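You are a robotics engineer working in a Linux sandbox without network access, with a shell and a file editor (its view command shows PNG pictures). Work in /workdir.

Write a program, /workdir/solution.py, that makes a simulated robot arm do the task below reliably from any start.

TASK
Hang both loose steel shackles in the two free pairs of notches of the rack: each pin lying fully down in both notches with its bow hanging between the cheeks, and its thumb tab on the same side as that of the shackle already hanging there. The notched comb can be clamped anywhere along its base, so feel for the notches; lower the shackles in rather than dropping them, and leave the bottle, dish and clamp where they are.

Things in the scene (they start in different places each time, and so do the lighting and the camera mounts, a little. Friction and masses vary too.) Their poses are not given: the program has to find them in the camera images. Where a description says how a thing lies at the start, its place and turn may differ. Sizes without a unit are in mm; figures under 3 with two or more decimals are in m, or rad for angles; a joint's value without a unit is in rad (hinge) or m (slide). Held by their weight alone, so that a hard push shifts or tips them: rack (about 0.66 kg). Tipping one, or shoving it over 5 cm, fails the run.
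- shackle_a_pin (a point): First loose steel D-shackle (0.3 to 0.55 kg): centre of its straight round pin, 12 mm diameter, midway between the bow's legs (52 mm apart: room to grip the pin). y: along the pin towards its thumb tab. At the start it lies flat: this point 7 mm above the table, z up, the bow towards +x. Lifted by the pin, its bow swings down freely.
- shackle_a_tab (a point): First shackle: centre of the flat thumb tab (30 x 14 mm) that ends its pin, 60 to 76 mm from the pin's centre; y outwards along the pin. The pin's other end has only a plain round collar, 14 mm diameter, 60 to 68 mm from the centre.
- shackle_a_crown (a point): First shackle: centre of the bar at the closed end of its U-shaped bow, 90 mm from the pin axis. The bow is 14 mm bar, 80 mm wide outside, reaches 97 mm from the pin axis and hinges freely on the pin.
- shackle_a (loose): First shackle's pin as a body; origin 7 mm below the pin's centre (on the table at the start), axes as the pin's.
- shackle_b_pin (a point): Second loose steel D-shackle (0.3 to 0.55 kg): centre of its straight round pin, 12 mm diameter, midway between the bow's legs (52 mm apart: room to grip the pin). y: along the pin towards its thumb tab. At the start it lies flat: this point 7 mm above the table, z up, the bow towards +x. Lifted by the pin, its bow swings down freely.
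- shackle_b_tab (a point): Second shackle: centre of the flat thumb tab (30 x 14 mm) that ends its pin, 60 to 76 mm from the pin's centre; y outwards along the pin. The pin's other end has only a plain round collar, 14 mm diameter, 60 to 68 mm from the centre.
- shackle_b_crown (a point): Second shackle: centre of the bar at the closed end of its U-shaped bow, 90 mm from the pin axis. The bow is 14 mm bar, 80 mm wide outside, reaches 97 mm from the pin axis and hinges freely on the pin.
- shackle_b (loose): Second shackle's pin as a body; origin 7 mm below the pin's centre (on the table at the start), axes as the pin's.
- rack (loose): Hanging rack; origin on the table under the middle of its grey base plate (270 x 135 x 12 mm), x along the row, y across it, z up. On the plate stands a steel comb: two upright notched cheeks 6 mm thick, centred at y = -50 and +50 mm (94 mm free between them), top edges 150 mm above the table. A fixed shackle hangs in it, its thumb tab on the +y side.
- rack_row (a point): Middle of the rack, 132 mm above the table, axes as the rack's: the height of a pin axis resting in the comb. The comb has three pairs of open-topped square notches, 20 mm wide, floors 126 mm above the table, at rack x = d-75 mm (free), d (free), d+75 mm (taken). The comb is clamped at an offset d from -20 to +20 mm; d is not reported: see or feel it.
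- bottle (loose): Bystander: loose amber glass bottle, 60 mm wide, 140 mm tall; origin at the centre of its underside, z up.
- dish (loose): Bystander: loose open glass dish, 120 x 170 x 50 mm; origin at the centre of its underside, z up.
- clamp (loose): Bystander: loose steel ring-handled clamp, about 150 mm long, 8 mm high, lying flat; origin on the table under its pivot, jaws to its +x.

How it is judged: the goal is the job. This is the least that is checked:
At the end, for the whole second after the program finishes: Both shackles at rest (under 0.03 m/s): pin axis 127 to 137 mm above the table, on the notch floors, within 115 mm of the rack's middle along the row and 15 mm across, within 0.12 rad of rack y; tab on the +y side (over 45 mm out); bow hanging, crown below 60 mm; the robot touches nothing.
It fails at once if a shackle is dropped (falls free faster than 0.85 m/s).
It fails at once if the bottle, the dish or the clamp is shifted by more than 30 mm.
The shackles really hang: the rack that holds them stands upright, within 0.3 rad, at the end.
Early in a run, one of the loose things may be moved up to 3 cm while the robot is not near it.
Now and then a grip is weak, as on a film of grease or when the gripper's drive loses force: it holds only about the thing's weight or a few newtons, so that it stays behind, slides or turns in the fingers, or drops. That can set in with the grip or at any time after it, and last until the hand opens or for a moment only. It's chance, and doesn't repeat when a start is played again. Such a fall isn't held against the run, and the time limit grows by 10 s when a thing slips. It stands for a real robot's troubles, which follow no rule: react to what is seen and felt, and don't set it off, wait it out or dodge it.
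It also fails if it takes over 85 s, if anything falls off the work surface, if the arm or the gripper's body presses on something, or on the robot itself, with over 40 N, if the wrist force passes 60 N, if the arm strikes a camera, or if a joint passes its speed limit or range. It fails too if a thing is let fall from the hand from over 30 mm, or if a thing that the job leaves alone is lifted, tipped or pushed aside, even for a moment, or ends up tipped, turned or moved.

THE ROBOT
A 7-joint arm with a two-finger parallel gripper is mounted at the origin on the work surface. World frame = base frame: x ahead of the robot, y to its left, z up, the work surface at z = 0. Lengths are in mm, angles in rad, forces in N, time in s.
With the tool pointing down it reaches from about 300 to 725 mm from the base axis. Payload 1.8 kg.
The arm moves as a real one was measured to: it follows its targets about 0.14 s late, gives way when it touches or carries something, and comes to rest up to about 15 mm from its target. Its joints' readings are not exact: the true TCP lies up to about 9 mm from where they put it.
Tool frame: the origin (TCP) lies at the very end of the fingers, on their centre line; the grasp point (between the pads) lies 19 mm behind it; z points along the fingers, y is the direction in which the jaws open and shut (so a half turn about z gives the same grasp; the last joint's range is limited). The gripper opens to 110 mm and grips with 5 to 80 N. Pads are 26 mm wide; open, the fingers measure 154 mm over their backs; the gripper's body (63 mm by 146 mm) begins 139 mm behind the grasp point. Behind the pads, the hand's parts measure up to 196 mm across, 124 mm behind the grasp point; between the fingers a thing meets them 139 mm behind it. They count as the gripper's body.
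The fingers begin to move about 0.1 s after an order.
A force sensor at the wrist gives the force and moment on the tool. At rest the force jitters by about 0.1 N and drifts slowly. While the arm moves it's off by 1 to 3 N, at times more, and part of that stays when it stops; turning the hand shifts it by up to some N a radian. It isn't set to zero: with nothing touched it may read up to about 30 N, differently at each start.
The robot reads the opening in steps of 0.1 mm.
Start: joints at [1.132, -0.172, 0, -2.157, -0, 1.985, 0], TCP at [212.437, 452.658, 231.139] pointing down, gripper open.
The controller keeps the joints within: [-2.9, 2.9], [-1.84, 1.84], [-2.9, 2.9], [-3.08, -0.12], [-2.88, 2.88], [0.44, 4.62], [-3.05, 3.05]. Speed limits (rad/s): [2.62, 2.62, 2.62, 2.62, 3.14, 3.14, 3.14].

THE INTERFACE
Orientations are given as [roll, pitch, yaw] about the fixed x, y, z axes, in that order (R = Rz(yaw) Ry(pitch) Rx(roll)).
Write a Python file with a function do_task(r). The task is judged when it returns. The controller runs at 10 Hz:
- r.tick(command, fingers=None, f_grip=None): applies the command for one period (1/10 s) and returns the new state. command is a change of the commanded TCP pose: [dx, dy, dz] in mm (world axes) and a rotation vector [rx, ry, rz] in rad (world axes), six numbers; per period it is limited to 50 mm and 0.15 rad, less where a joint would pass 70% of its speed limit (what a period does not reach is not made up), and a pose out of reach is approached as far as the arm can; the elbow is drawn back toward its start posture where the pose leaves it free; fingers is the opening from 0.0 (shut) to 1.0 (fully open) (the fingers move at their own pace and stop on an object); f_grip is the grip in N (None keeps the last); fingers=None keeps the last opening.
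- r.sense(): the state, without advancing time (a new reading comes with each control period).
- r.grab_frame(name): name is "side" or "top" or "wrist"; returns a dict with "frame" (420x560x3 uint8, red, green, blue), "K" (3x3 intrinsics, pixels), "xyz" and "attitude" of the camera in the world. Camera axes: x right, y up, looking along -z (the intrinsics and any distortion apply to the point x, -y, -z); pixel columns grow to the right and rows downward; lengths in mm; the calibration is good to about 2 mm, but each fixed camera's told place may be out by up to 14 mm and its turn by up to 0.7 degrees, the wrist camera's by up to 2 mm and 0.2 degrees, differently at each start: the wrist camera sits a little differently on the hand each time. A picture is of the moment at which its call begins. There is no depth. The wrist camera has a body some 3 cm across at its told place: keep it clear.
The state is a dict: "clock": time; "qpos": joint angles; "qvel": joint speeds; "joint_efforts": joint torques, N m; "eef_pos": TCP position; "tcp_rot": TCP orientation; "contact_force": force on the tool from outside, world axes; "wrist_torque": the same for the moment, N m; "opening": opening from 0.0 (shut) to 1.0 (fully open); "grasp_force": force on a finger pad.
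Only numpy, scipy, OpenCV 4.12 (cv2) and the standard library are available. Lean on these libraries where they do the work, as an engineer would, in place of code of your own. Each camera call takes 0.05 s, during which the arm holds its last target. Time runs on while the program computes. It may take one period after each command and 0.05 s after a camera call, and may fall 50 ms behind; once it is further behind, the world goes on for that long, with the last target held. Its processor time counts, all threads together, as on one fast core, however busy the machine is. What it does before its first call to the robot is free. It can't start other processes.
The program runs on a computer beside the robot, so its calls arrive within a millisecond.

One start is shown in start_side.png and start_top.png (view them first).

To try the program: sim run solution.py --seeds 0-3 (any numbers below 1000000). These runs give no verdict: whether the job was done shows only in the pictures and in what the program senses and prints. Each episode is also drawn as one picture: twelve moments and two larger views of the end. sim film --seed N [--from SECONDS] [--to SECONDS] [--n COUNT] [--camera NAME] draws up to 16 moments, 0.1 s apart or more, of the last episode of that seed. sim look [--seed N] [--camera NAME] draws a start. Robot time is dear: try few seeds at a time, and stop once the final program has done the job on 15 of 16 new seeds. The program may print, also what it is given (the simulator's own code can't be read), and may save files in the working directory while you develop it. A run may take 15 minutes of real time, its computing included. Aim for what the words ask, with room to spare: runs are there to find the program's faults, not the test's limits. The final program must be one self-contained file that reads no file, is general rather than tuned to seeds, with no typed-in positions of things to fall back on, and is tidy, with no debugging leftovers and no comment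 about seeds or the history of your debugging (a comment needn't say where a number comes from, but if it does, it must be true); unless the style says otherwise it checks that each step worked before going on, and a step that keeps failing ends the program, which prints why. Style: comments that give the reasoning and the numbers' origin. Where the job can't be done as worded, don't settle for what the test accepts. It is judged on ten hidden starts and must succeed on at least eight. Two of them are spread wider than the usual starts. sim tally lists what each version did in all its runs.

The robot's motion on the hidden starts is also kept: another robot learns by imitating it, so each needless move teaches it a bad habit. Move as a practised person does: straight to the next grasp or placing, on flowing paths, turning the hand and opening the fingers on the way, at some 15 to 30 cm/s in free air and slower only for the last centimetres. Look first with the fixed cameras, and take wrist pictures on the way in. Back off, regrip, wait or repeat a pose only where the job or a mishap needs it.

View /workdir/start_side.png

View /workdir/start_top.png

```bash
cd /workdir; ls -la; sim --help; sim run --help; sim look --help; sim film --help; nproc; python3 -c "import cv2,scipy,numpy;print(cv2.__version__,scipy.__version__,numpy.__version__)"
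```

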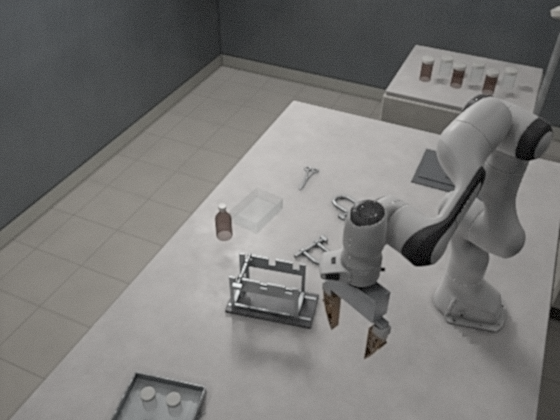

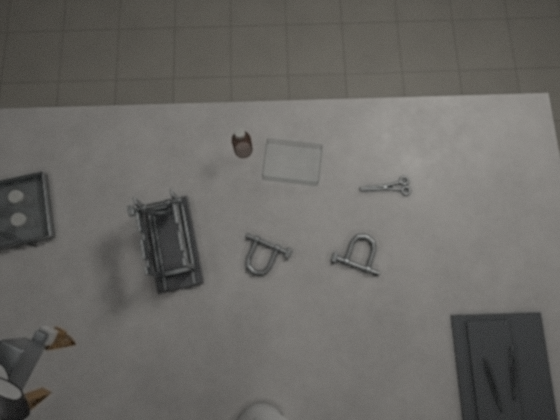

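```text
total 568
drwxr-xr-x  3 agent agent   4096 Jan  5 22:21 .
drwxr-xr-x 23 root  root    4096 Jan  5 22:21 ..
drwxr-xr-x  2 agent agent   4096 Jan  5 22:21 pics
-rw-r--r--  1 agent agent 306896 Jan  1  1970 start_side.png
-rw-r--r--  1 agent agent 258762 Jan  1  1970 start_top.png
usage: sim [-h] {run,look,film,tally} ...

positional arguments:
  {run,look,film,tally}

options:
  -h, --help            show this help message and exit
usage: sim run [-h] [--seeds SEEDS] [--film] program

positional arguments:
  program

options:
  -h, --help     show this help message and exit
  --seeds SEEDS
  --film
usage: sim look [-h] [--seed SEED] [--camera CAMERA]

options:
  -h, --help       show this help message and exit
  --seed SEED
  --camera CAMERA
usage: sim film [-h] [--seed SEED] [--from START] [--to STOP] [--n N]
                [--camera CAMERA]

options:
  -h, --help       show this help message and exit
  --seed SEED
  --from START
  --to STOP
  --n N
  --camera CAMERA
4
4.12.0 1.16.1 2.3.5
```

```bash
cd /workdir; mkdir -p data; cat > probe.py <<'E'
import pickle, time, numpy as np
def do_task(r):
    s=r.sense()
    d={n:r.grab_frame(n) for n in ('top','side','wrist')}
    d['top2']=r.grab_frame('top')
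    d['s']=s
    tag='%d'%int(d['top']['xyz'][0]*1000)
    print(tag,s)
    for n in ('top','side','wrist'): print(n,{k:v for k,v in d[n].items() if k!='frame'})
    pickle.dump(d,open('/workdir/data/p_%s.pkl'%tag,'wb'))
E
sim run probe.py --seeds 0-1; ls data pics; sim look --seed 2 --camera top; sim tally
```

```text
seed 0: ran (1.5 s)
  peaks (forces smoothed over 0.04 s; joint_speed as a share of its limit): {'wrist_N': 0.03, 'joint_speed': 0.0}
  printed:
    343053 {'clock': 0.0, 'qpos': array([ 1.13199554e+00, -1.70813166e-01, -9.10280082e-04, -2.15614940e+00,
           -1.80239002e-07,  1.98518207e+00,  8.62169511e-06]), 'qvel': array([-0.00385647, -0.00129348, -0.0026191 ,  0.00026954,  0.00202323,
            0.00563732,  0.00050224]), 'joint_efforts': array([ 1.03802807e-01, -2.71465522e+01,  1.41999144e-02,  2.50897112e+01,
            7.28492871e-01,  2.62960936e+00, -3.53696924e-02]), 'eef_pos': array([212.91885695, 452.65959696, 230.96042584]), 'tcp_rot': array([-3.14143809e+00,  1.54237564e-04,  1.13108998e+00]), 'contact_force': array([ 2.40748389,  4.57538373, -7.66046312]), 'wrist_torque': array([ 0.10893949, -0.14022037, -0.05087422]), 'grasp_force': 0.0, 'opening': 1.0004343891402716}
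    top {'K': array([[418.47912195,   0.        , 277.92567504],
           [  0.        , 418.47912195, 213.84781055],
           [  0.        ,   0.        ,   1.        ]]), 'xyz': array([ 343.05319343,  -56.16646057, 1234.56162911]), 'attitude': array([ 0.21088269, -0.00292078, -1.55429106])}
    side {'K': array([[566.95568322,   0.        , 288.47690525],
           [  0.        , 566.95568322, 210.54172015],
           [  0.        ,   0.        ,   1.        ]]), 'xyz': array([  28.95333069, 1285.32296749, 1368.38898867]), 'attitude': array([ 8.44884262e-01, -2.39124674e-04, -2.75092355e+00])}
    wrist {'K': array([[371.1141085 ,   0.        , 278.41958802],
           [  0.        , 371.1141085 , 215.14573772],
           [  0.        ,   0.        ,   1.        ]]), 'xyz': array([245.95498834, 511.14196006, 452.02546308]), 'attitude': array([-0.20388266,  0.0011489 , -0.43901938])}
seed 1: ran (1.5 s)
  peaks (forces smoothed over 0.04 s; joint_speed as a share of its limit): {'wrist_N': 0.03, 'joint_speed': 0.0}
  printed:
    332518 {'clock': 0.0, 'qpos': array([ 1.13200091e+00, -1.70808242e-01, -9.17772610e-04, -2.15615475e+00,
            1.33744629e-06,  1.98519628e+00, -1.99758392e-06]), 'qvel': array([-3.31771820e-03,  7.47555151e-05,  4.40994557e-03,  3.45676389e-03,
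            2.48569591e-03,  2.84078671e-03,  1.55774672e-03]), 'joint_efforts': array([ 1.04383726e-01, -2.71422297e+01,  1.62779404e-02,  2.50948567e+01,
            7.32343378e-01,  2.63126954e+00, -3.54373726e-02]), 'eef_pos': array([212.92018063, 452.66136276, 230.95668449]), 'tcp_rot': array([-3.14143543e+00,  1.50297925e-04,  1.13109797e+00]), 'contact_force': array([ 0.66703927, -4.39877974, -1.9763505 ]), 'wrist_torque': array([-0.04529477,  0.0126793 , -0.05545953]), 'grasp_force': 0.0, 'opening': 1.0004343891402716}
    top {'K': array([[418.47912195,   0.        , 277.92567504],
           [  0.        , 418.47912195, 213.84781055],
           [  0.        ,   0.        ,   1.        ]]), 'xyz': array([ 332.51854001,  -32.4706129 , 1210.09738482]), 'attitude': array([ 0.21870703,  0.006436  , -1.68578371])}
    side {'K': array([[566.95568322,   0.        , 288.47690525],
           [  0.        , 566.95568322, 210.54172015],
           [  0.        ,   0.        ,   1.        ]]), 'xyz': array([  45.65470294, 1281.92619029, 1365.17290296]), 'attitude': array([ 8.51737761e-01, -1.36911675e-03, -2.77183284e+00])}
    wrist {'K': array([[371.1141085 ,   0.        , 278.41958802],
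           [  0.        , 371.1141085 , 215.14573772],
           [  0.        ,   0.        ,   1.        ]]), 'xyz': array([245.95453134, 511.14214261, 452.0271686 ]), 'attitude': array([-0.20388266,  0.0011489 , -0.43901938])}
2 run
data:
p_332518.pkl
p_343053.pkl

pics:
picture: /workdir/pics/look_1.png
version 1, probe.py: 2 runs, on seeds 0-1; peak wrist force 0 N, highest fall 0 mm, largest shift of a thing to be left alone 0 mm
The program as it stands hasn't run.
```

```bash
cd /workdir; for s in 3 4 5 6 7 8 9 10 11 12 13; do sim look --seed $s --camera top; done; python3 -c "
import cv2,numpy as np,pickle
ims=[cv2.imread('pics/look_%d.png'%i) for i in range(1,13)]
print(ims[0].shape)
cv2.imwrite('m.png',np.vstack([np.hstack(ims[i:i+3]) for i in range(0,12,3)]))
d=pickle.load(open('data/p_343053.pkl','rb'))
cv2.imwrite('w.png',np.hstack([cv2.resize(d['wrist']['frame'][...,::-1],None,fx=2,fy=2),cv2.resize(d['top']['frame'][120:330,110:390,::-1],None,fx=4,fy=4,interpolation=cv2.INTER_CUBIC)]))
print((d['top']['frame'].astype(float)-d['top2']['frame']).std())
"
```

View /workdir/m.png

View /workdir/w.png

```text
picture: /workdir/pics/look_2.png
picture: /workdir/pics/look_3.png
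picture: /workdir/pics/look_4.png
picture: /workdir/pics/look_5.png
picture: /workdir/pics/look_6.png
picture: /workdir/pics/look_7.png
picture: /workdir/pics/look_8.png
picture: /workdir/pics/look_9.png
picture: /workdir/pics/look_10.png
picture: /workdir/pics/look_11.png
picture: /workdir/pics/look_12.png
(420, 560, 3)
2.257621059879914
```

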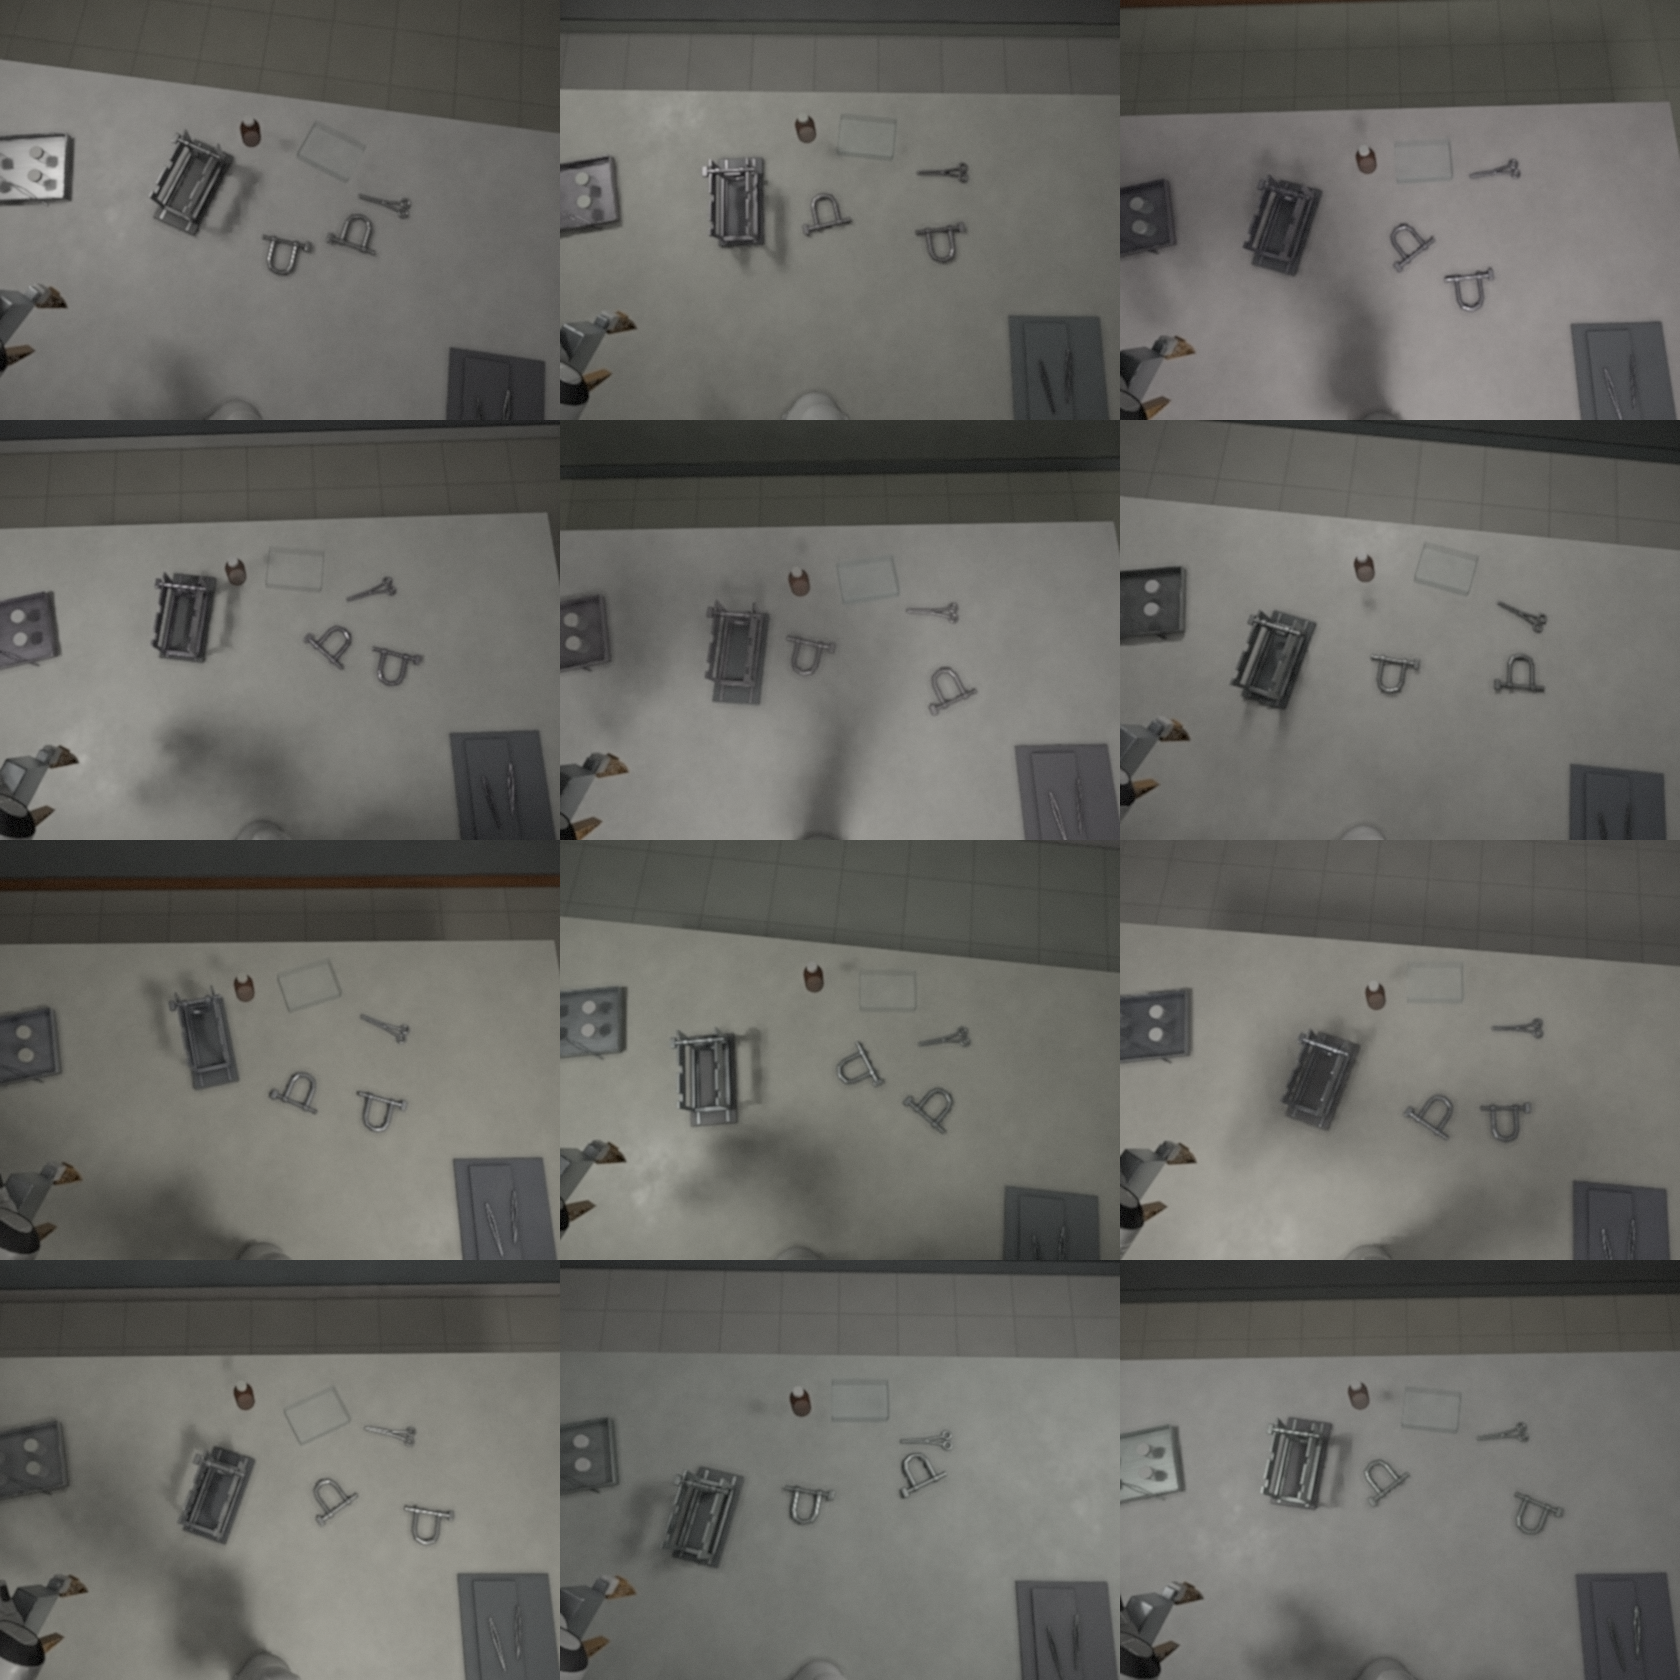

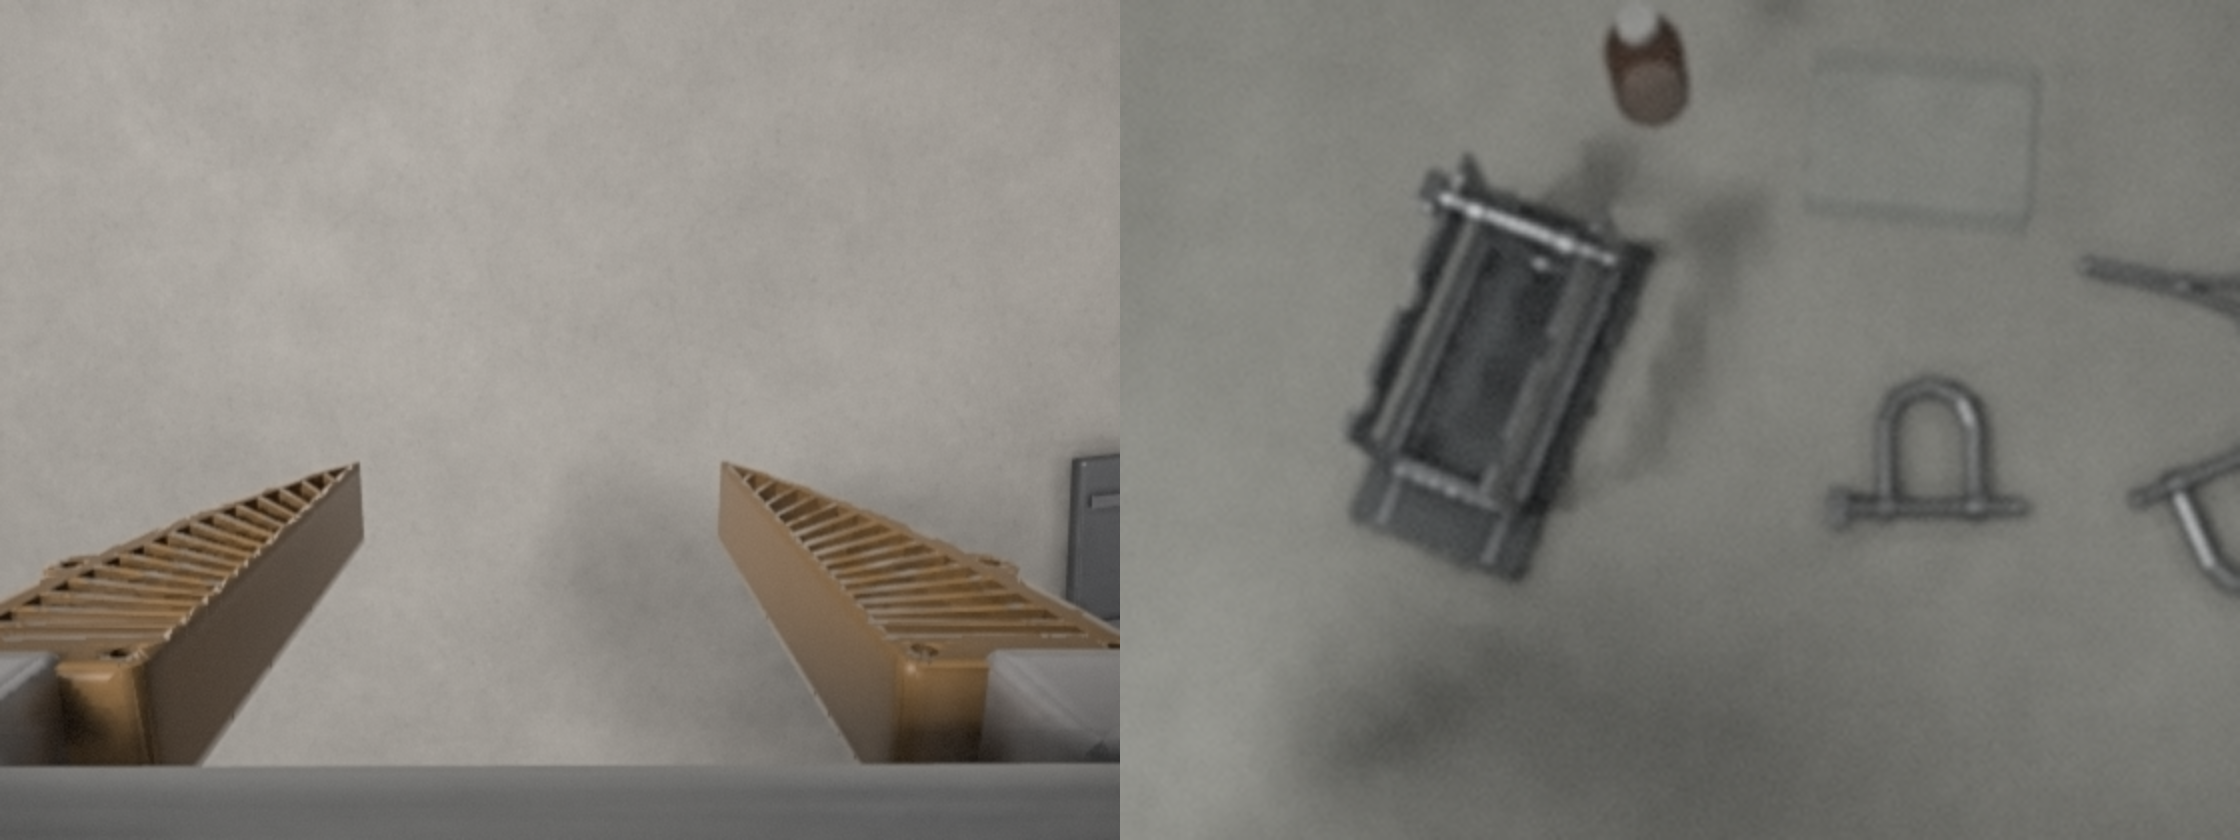

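```bash
cd /workdir; cat > probe.py <<'E'
import pickle, time, numpy as np
from scipy.spatial.transform import Rotation as Rot
def back(f,u,v,z):
    K=f['K'];R=Rot.from_euler('xyz',f['attitude']).as_matrix()
    d=R@np.array([(u-K[0,2])/K[0,0],-(v-K[1,2])/K[1,1],-1]);return f['xyz']+d*(z-f['xyz'][2])/d[2]
def do_task(r):
    s=r.sense()
    top=r.grab_frame('top'); side=r.grab_frame('side')
    rack=back(top,110+(1490-1120)/4,120+370/4,60); sh=back(top,110+(1932-1120)/4,120+507/4,7)
    print(rack,sh)
    log=[];fr=[]
    cur=np.r_[s['eef_pos'],s['tcp_rot'][2]]
    def go(g,n,hold,fing=None):
        nonlocal cur
        a=cur.copy();g=np.array(g,float)
        for i in range(1,n+hold+1):
            t=min(1,i/n);p=a+(g-a)*(3*t*t-2*t**3);d=p-cur;cur=p
            s=r.tick([d[0],d[1],d[2],0,0,d[3]],fing);log.append((cur.copy(),s))
            if i==n//2 or i==n+hold:
                f=r.grab_frame('wrist');f['s']=s;f['s2']=r.sense();fr.append(f)
    go([rack[0]-30,rack[1]+120,260,1.2],16,6)
    go([rack[0],rack[1],260,1.2],8,6,0.11)
    go([rack[0],rack[1],185,1.2],8,6)
    go([rack[0]+20,rack[1]-100,220,0.2],12,4)
    go([sh[0],sh[1],200,1.57],14,6,0.4)
    go([sh[0],sh[1],50,1.57],12,6)
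    pickle.dump((top,side,log,fr),open('/workdir/data/q0.pkl','wb'))
E
sim run probe.py --seeds 0; cat > v.py <<'E'
import cv2,numpy as np,pickle
from scipy.spatial.transform import Rotation as Rot
np.set_printoptions(precision=3,suppress=True,linewidth=170)
top,side,log,fr=pickle.load(open('data/q0.pkl','rb'))
ims=[f['frame'][...,::-1] for f in fr]
cv2.imwrite('m.png',np.vstack([np.hstack(ims[i:i+3]) for i in range(0,12,3)]))
for c,s in log: print('%.2f'%s['clock'],c.round(1),(s['eef_pos']-c[:3]).round(1),(Rot.from_euler('xyz',s['tcp_rot'])*Rot.from_euler('xyz',[np.pi,0,c[3]]).inv()).as_rotvec(),s['contact_force'].round(1),round(s['opening']*110,1))
for f in fr:
    R=Rot.from_euler('xyz',f['s']['tcp_rot']);print(f['s']['clock'],f['s2']['clock'],R.inv().apply(f['xyz']-f['s']['eef_pos']),(R.inv()*Rot.from_euler('xyz',f['attitude'])).as_euler('xyz'))
E
python3 v.py
```

View /workdir/m.png

```text
seed 0: ran (12.4 s)
  peaks (forces smoothed over 0.04 s; joint_speed as a share of its limit): {'wrist_N': 1.58, 'joint_speed': 0.57}
  printed:
    [594.75692778 161.11762344  60.        ] [ 508.35092043 -160.54031139    7.        ]
seed 0 drawn, picture: /workdir/pics/film_3_0.png
1 run
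0.20 [216.9 450.7 231.3   1.1] [-3.8  1.8 -0.3] [-0.     0.    -0.001] [ 1.7  4.9 -7.7] 110.0
0.30 [228.  445.3 232.2   1.1] [-13.1   6.4  -1.2] [ 0.     0.001 -0.007] [ 1.2  5.  -7.4] 110.0
0.40 [245.4 436.8 233.6   1.1] [-24.6  12.   -2.7] [ 0.001  0.003 -0.011] [ 0.1  5.4 -6.9] 110.0
0.50 [267.9 425.9 235.5   1.1] [-34.5  16.6  -4.6] [ 0.003  0.006 -0.013] [ 0.8  5.7 -7.1] 110.0
0.60 [294.5 412.9 237.7   1.1] [-41.4  18.9  -6.6] [ 0.005  0.008 -0.016] [ 0.   5.2 -8. ] 110.0
0.70 [324.2 398.4 240.1   1.2] [-45.4  19.9  -7.2] [ 0.01   0.007 -0.018] [ 0.2  4.9 -7.7] 110.0
0.80 [356.  382.9 242.8   1.2] [-47.7  20.4  -6.7] [ 0.016  0.005 -0.02 ] [ 0.9  5.2 -8.8] 110.0
0.90 [388.8 366.9 245.5   1.2] [-49.5  20.2  -5.9] [ 0.02   0.004 -0.021] [ 1.   3.6 -8. ] 110.0
1.05 [421.7 350.9 248.2   1.2] [-39.   13.4  -4.5] [ 0.021 -0.    -0.023] [ 2.5  4.6 -7.1] 110.0
1.15 [453.4 335.4 250.8   1.2] [-45.6  15.9  -5.1] [ 0.018 -0.004 -0.021] [ 2.5  5.1 -7.8] 110.0
1.25 [483.2 320.9 253.3   1.2] [-47.   15.7  -5. ] [ 0.012 -0.01  -0.018] [ 1.3  5.3 -7.7] 110.0
1.35 [509.8 307.9 255.5   1.2] [-43.5  12.2  -4.5] [ 0.004 -0.015 -0.017] [ 1.6  6.2 -9.8] 110.0
1.45 [532.3 296.9 257.3   1.2] [-37.7   8.   -4.1] [ 0.001 -0.017 -0.017] [ 2.7  2.7 -7.7] 110.0
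1.55 [549.6 288.5 258.8   1.2] [-30.4   3.6  -3.9] [-0.002 -0.017 -0.017] [ 2.8  5.  -7.1] 110.0
1.65 [560.8 283.  259.7   1.2] [-21.6  -0.6  -4.1] [-0.005 -0.016 -0.016] [ 3.4  5.  -6.3] 110.0
1.75 [564.8 281.1 260.    1.2] [-11.   -4.9  -4.4] [-0.008 -0.015 -0.015] [ 3.4  4.9 -7.9] 110.0
1.85 [564.8 281.1 260.    1.2] [-2.5 -7.9 -4.9] [-0.012 -0.015 -0.014] [ 3.8  4.1 -8.1] 110.0
1.95 [564.8 281.1 260.    1.2] [ 0.6 -7.4 -5.3] [-0.014 -0.014 -0.013] [ 3.5  4.5 -8. ] 110.0
2.05 [564.8 281.1 260.    1.2] [ 0.3 -4.9 -5.3] [-0.014 -0.013 -0.009] [ 3.   4.8 -7.9] 110.0
2.15 [564.8 281.1 260.    1.2] [-0.7 -2.8 -4.9] [-0.012 -0.012 -0.006] [ 2.   5.1 -8.1] 110.0
2.25 [564.8 281.1 260.    1.2] [-1.1 -1.6 -4.6] [-0.01  -0.011 -0.004] [ 2.2  4.9 -7.6] 110.0
2.35 [564.8 281.1 260.    1.2] [-1.1 -1.3 -4.6] [-0.008 -0.01  -0.004] [ 2.2  4.6 -7.6] 110.0
2.50 [566.  276.  260.    1.2] [-2.1  3.5 -4.7] [-0.006 -0.009 -0.005] [ 1.9  4.8 -7.8] 110.0
2.60 [569.4 262.4 260.    1.2] [-4.3 14.6 -4.9] [-0.006 -0.008 -0.008] [ 1.6  5.2 -7.7] 84.2
2.70 [574.2 243.1 260.    1.2] [-5.5 25.8 -4.9] [-0.006 -0.007 -0.009] [ 1.6  6.9 -8.5] 44.3
2.80 [579.8 221.1 260.    1.2] [-4.4 33.  -5. ] [-0.006 -0.007 -0.009] [ 3.   5.9 -9. ] 16.6
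2.95 [585.3 199.1 260.    1.2] [ 1.6 26.5 -5. ] [-0.007 -0.006 -0.012] [ 3.2  4.8 -7.1] 12.2
3.05 [590.1 179.9 260.    1.2] [ 3.3 27.2 -5.1] [-0.008 -0.006 -0.013] [ 2.1  3.7 -6.4] 12.1
3.15 [593.5 166.3 260.    1.2] [ 5.4 22.2 -5.3] [-0.009 -0.005 -0.013] [ 3.   4.6 -8.1] 12.1
3.25 [594.8 161.1 260.    1.2] [ 8.1 11.2 -5.5] [-0.009 -0.004 -0.014] [ 2.8  3.2 -7.3] 12.1
3.35 [594.8 161.1 260.    1.2] [10.2  0.9 -5.3] [-0.009 -0.003 -0.016] [ 2.3  2.5 -7.5] 12.1
3.45 [594.8 161.1 260.    1.2] [10.7 -2.4 -5.1] [-0.008 -0.003 -0.017] [ 2.3  3.8 -7.6] 12.1
3.55 [594.8 161.1 260.    1.2] [10.  -0.7 -5.1] [-0.007 -0.003 -0.014] [ 2.6  4.  -8.1] 12.1
3.65 [594.8 161.1 260.    1.2] [ 9.2  2.3 -5.2] [-0.006 -0.002 -0.009] [ 1.9  4.7 -8. ] 12.1
3.75 [594.8 161.1 260.    1.2] [ 8.6  4.3 -5.4] [-0.004 -0.001 -0.006] [ 2.3  4.9 -8. ] 12.1
3.85 [594.8 161.1 260.    1.2] [ 8.5  4.9 -5.5] [-0.003 -0.001 -0.005] [ 2.3  4.6 -7.7] 12.1
4.00 [594.8 161.1 256.8   1.2] [ 8.4  4.5 -2.6] [-0.001  0.    -0.006] [ 1.9  4.8 -7.5] 12.1
4.10 [594.8 161.1 248.3   1.2] [7.4 4.1 4.4] [-0.001  0.004 -0.007] [ 2.5  4.2 -7. ] 12.1
4.20 [594.8 161.1 236.3   1.2] [ 6.3  4.  11.6] [-0.     0.007 -0.007] [ 2.8  4.  -6.1] 12.1
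4.30 [594.8 161.1 222.5   1.2] [ 5.8  4.1 16.5] [ 0.001  0.006 -0.007] [ 2.7  4.3 -6.3] 12.1
4.45 [594.8 161.1 208.7   1.2] [ 3.3  3.8 13.5] [ 0.002  0.008 -0.006] [ 2.8  5.2 -8.4] 12.1
4.55 [594.8 161.1 196.7   1.2] [ 2.   3.7 15. ] [ 0.003  0.008 -0.006] [ 3.2  5.7 -8.3] 12.1
4.65 [594.8 161.1 188.2   1.2] [ 0.7  3.6 12.8] [ 0.003  0.007 -0.006] [ 2.9  4.6 -8.1] 12.1
4.75 [594.8 161.1 185.    1.2] [-0.4  3.4  6.4] [ 0.003  0.008 -0.006] [ 1.8  3.7 -7.5] 12.1
4.85 [594.8 161.1 185.    1.2] [-1.4  3.3 -0.1] [ 0.003  0.01  -0.006] [ 2.4  4.  -8.8] 12.1
4.95 [594.8 161.1 185.    1.2] [-1.9  3.4 -2.5] [ 0.004  0.012 -0.006] [ 2.5  4.9 -8.2] 12.1
5.05 [594.8 161.1 185.    1.2] [-1.7  3.7 -2.6] [ 0.005  0.011 -0.006] [ 2.1  4.6 -7.7] 12.1
5.15 [594.8 161.1 185.    1.2] [-1.6  3.9 -2.6] [ 0.006  0.011 -0.006] [ 1.9  4.6 -7.8] 12.1
5.25 [594.8 161.1 185.    1.2] [-1.5  4.1 -2.7] [ 0.007  0.011 -0.006] [ 2.1  4.2 -7.5] 12.1
5.35 [594.8 161.1 185.    1.2] [-1.5  4.1 -2.7] [ 0.007  0.011 -0.005] [ 2.4  4.8 -7.2] 12.1
5.50 [595.2 159.2 185.7   1.2] [-1.9  6.  -3.5] [0.007 0.011 0.015] [ 1.9  4.6 -7.7] 12.1
5.60 [596.2 153.7 187.6   1.1] [-2.6  9.9 -5.4] [0.008 0.011 0.06 ] [ 1.9  5.1 -7.4] 12.1
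5.70 [597.9 145.5 190.5   1. ] [-3.2 14.4 -8.3] [0.008 0.011 0.103] [ 2.2  4.9 -7. ] 12.1
5.80 [599.9 135.2 194.1   0.9] [ -3.6  18.4 -11.8] [0.008 0.011 0.138] [ 3.   4.9 -7.5] 12.1
5.90 [602.3 123.5 198.2   0.8] [ -2.9  20.9 -14.7] [0.008 0.008 0.164] [ 2.5  3.3 -6.7] 12.1
6.00 [604.8 111.1 202.5   0.7] [ -1.4  21.6 -16.1] [0.007 0.003 0.181] [ 4.2  5.8 -6.6] 12.1
6.15 [607.2  98.7 206.8   0.6] [  0.5  16.3 -14.5] [ 0.005 -0.001  0.161] [ 2.2  4.7 -6.9] 12.1
6.25 [609.6  87.  210.9   0.5] [  0.1  17.6 -14.6] [ 0.004 -0.001  0.174] [ 1.6  3.9 -7.3] 12.1
6.35 [611.6  76.7 214.5   0.4] [ -0.1  17.1 -14.1] [ 0.002 -0.001  0.167] [ 2.1  3.9 -6.7] 12.1
6.45 [613.3  68.5 217.4   0.3] [  0.4  14.4 -13. ] [ 0.001 -0.002  0.147] [ 2.9  4.6 -8. ] 12.1
6.55 [614.4  63.1 219.3   0.2] [  1.2  10.1 -11.6] [-0.    -0.002  0.115] [ 1.6  2.5 -8. ] 12.1
6.65 [614.8  61.1 220.    0.2] [ 2.1  5.  -9.8] [-0.001 -0.003  0.073] [ 4.   3.2 -7.7] 12.1
6.75 [614.8  61.1 220.    0.2] [ 2.9  1.2 -8.4] [-0.001 -0.003  0.038] [ 3.3  3.4 -7.2] 12.1
6.85 [614.8  61.1 220.    0.2] [ 3.1  0.  -8. ] [-0.001 -0.003  0.024] [ 3.6  3.8 -7.3] 12.1
6.95 [614.8  61.1 220.    0.2] [ 3.   0.5 -8. ] [-0.    -0.003  0.019] [ 2.9  4.2 -7.4] 12.1
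7.05 [614.8  61.1 220.    0.2] [ 2.8  1.5 -8.1] [ 0.001 -0.002  0.017] [ 3.2  3.8 -7.5] 12.1
7.20 [613.2  57.9 219.7   0.2] [ 4.3  5.5 -8. ] [ 0.002 -0.002 -0.003] [ 3.1  4.5 -7.7] 12.1
7.30 [608.9  48.8 218.9   0.3] [ 8.6 13.6 -7.3] [ 0.003 -0.002 -0.054] [ 3.1  4.7 -7.9] 35.1
7.40 [602.2  34.9 217.6   0.4] [15.2 22.5 -6. ] [ 0.004 -0.001 -0.102] [ 3.3  5.9 -6.3] 43.0
7.50 [593.7  17.2 216.    0.5] [21.2 28.8 -4.8] [ 0.003  0.003 -0.141] [ 3.4  5.8 -7.2] 43.9
7.60 [583.7  -3.5 214.2   0.6] [24.4 31.8 -4.1] [ 0.002  0.009 -0.173] [ 3.4  5.6 -8.7] 44.0
7.70 [572.9 -26.1 212.1   0.7] [26.3 32.9 -3.3] [ 0.002  0.014 -0.196] [ 3.   5.8 -8.9] 44.0
7.80 [561.6 -49.7 210.    0.9] [27.3 32.8 -2.4] [ 0.003  0.015 -0.211] [ 3.7  6.1 -7.3] 44.0
7.95 [550.2 -73.3 207.9   1. ] [22.4 23.9 -2. ] [ 0.006  0.016 -0.189] [ 2.   4.7 -6.8] 44.0
8.05 [539.4 -95.9 205.8   1.2] [23.3 28.4 -1.2] [ 0.006  0.016 -0.203] [ 2.   5.9 -8.9] 44.0
8.15 [ 529.4 -116.6  204.     1.3] [22.9 29.5 -1.3] [ 0.006  0.016 -0.198] [ 0.6  3.8 -7.9] 44.0
8.25 [ 520.9 -134.4  202.4    1.4] [20.8 26.3 -1.8] [ 0.007  0.016 -0.181] [ 2.9  3.5 -7.9] 44.0
8.35 [ 514.2 -148.3  201.1    1.5] [17.5 20.3 -2.5] [ 0.009  0.016 -0.155] [ 0.4  2.2 -6.5] 44.0
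8.45 [ 509.9 -157.3  200.3    1.6] [13.3 13.2 -3.2] [ 0.01   0.015 -0.12 ] [-0.   3.4 -7.2] 44.0
8.55 [ 508.4 -160.5  200.     1.6] [ 8.8  5.8 -3.8] [ 0.012  0.014 -0.076] [ 1.8  3.  -8.1] 44.0
8.65 [ 508.4 -160.5  200.     1.6] [ 5.6  1.1 -4.3] [ 0.013  0.014 -0.041] [ 1.5  2.5 -8.5] 44.0
8.75 [ 508.4 -160.5  200.     1.6] [ 4.7  0.6 -4.5] [ 0.013  0.013 -0.027] [ 2.1  4.4 -7.7] 44.0
8.85 [ 508.4 -160.5  200.     1.6] [ 5.2  2.2 -4.6] [ 0.013  0.013 -0.02 ] [ 1.5  4.9 -8.1] 44.0
8.95 [ 508.4 -160.5  200.     1.6] [ 5.7  3.9 -4.6] [ 0.013  0.013 -0.016] [ 1.1  4.5 -7.8] 44.0
9.05 [ 508.4 -160.5  200.     1.6] [ 6.   4.7 -4.6] [ 0.012  0.013 -0.015] [ 1.7  4.3 -7.7] 44.0
9.15 [ 508.4 -160.5  200.     1.6] [ 6.   4.7 -4.6] [ 0.012  0.013 -0.015] [ 1.9  4.4 -7.6] 44.0
9.30 [ 508.4 -160.5  197.     1.6] [ 5.9  4.  -1.7] [ 0.012  0.013 -0.015] [ 1.8  4.3 -7.5] 44.0
9.40 [ 508.4 -160.5  188.9    1.6] [6.  3.7 5.1] [ 0.011  0.011 -0.015] [ 1.6  4.4 -6.6] 44.0
9.50 [ 508.4 -160.5  176.6    1.6] [ 5.9  3.6 13.1] [ 0.01   0.007 -0.014] [ 1.6  4.6 -6.7] 44.0
9.60 [ 508.4 -160.5  161.1    1.6] [ 4.8  3.8 20.6] [ 0.009  0.004 -0.014] [ 3.3  3.8 -5.3] 44.0
9.70 [ 508.4 -160.5  143.6    1.6] [ 3.2  4.1 26.1] [ 0.007  0.    -0.013] [ 2.1  5.  -6.9] 44.0
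9.80 [ 508.4 -160.5  125.     1.6] [ 1.9  3.9 28.9] [ 0.004 -0.001 -0.012] [ 1.6  4.9 -6.6] 44.0
9.95 [ 508.4 -160.5  106.4    1.6] [-0.2  3.3 21.9] [ 0.     0.004 -0.011] [ 1.2  5.4 -8.3] 44.0
10.05 [ 508.4 -160.5   88.9    1.6] [-0.3  2.5 24. ] [-0.003  0.005 -0.01 ] [ 1.8  5.9 -7.9] 44.0
10.15 [ 508.4 -160.5   73.4    1.6] [-0.2  1.5 23.5] [-0.007  0.005 -0.008] [ 1.9  6.1 -8.6] 44.0
10.25 [ 508.4 -160.5   61.1    1.6] [-0.7  0.8 19.9] [-0.01   0.007 -0.007] [ 0.1  5.2 -7.7] 44.0
10.35 [ 508.4 -160.5   53.     1.6] [-1.4  0.2 13.7] [-0.013  0.009 -0.005] [ 1.9  3.5 -9. ] 44.0
10.45 [ 508.4 -160.5   50.     1.6] [-2.  -0.3  5.6] [-0.014  0.013 -0.005] [ 1.5  5.3 -8.9] 44.0
10.55 [ 508.4 -160.5   50.     1.6] [-2.2 -0.5 -0.6] [-0.014  0.015 -0.004] [ 2.3  4.5 -8. ] 44.0
10.65 [ 508.4 -160.5   50.     1.6] [-2.2 -0.5 -2.5] [-0.014  0.016 -0.004] [ 2.1  4.5 -7.8] 44.0
10.75 [ 508.4 -160.5   50.     1.6] [-1.9 -0.5 -2.4] [-0.014  0.015 -0.005] [ 1.7  4.5 -7.1] 44.0
10.85 [ 508.4 -160.5   50.     1.6] [-1.7 -0.4 -2.4] [-0.013  0.014 -0.005] [ 1.8  4.6 -7.6] 44.0
10.95 [ 508.4 -160.5   50.     1.6] [-1.7 -0.3 -2.5] [-0.013  0.014 -0.005] [ 2.   4.6 -7.5] 44.0
11.05 [ 508.4 -160.5   50.     1.6] [-1.6 -0.2 -2.5] [-0.012  0.014 -0.005] [ 2.   4.7 -7.5] 44.0
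0.9 0.95 [  66.945    4.962 -221.076] [ 2.938 -0.001  1.57 ]
2.35 2.4 [  66.945    4.963 -221.08 ] [ 2.938 -0.001  1.57 ]
2.8 2.85 [  66.948    4.96  -221.076] [ 2.938 -0.001  1.57 ]
3.85 3.9 [  66.952    4.958 -221.077] [ 2.938 -0.001  1.57 ]
4.3 4.35 [  66.945    4.961 -221.078] [ 2.938 -0.001  1.57 ]
5.35 5.4 [  66.945    4.964 -221.074] [ 2.938 -0.001  1.57 ]
6.0 6.05 [  66.948    4.963 -221.078] [ 2.938 -0.001  1.57 ]
7.05 7.1 [  66.947    4.963 -221.076] [ 2.938 -0.001  1.57 ]
7.8 7.85 [  66.945    4.961 -221.076] [ 2.938 -0.001  1.57 ]
9.15 9.2 [  66.949    4.965 -221.075] [ 2.938 -0.001  1.57 ]
9.8 9.85 [  66.951    4.962 -221.075] [ 2.938 -0.001  1.57 ]
11.05 11.1 [  66.949    4.962 -221.074] [ 2.938 -0.001  1.57 ]
```

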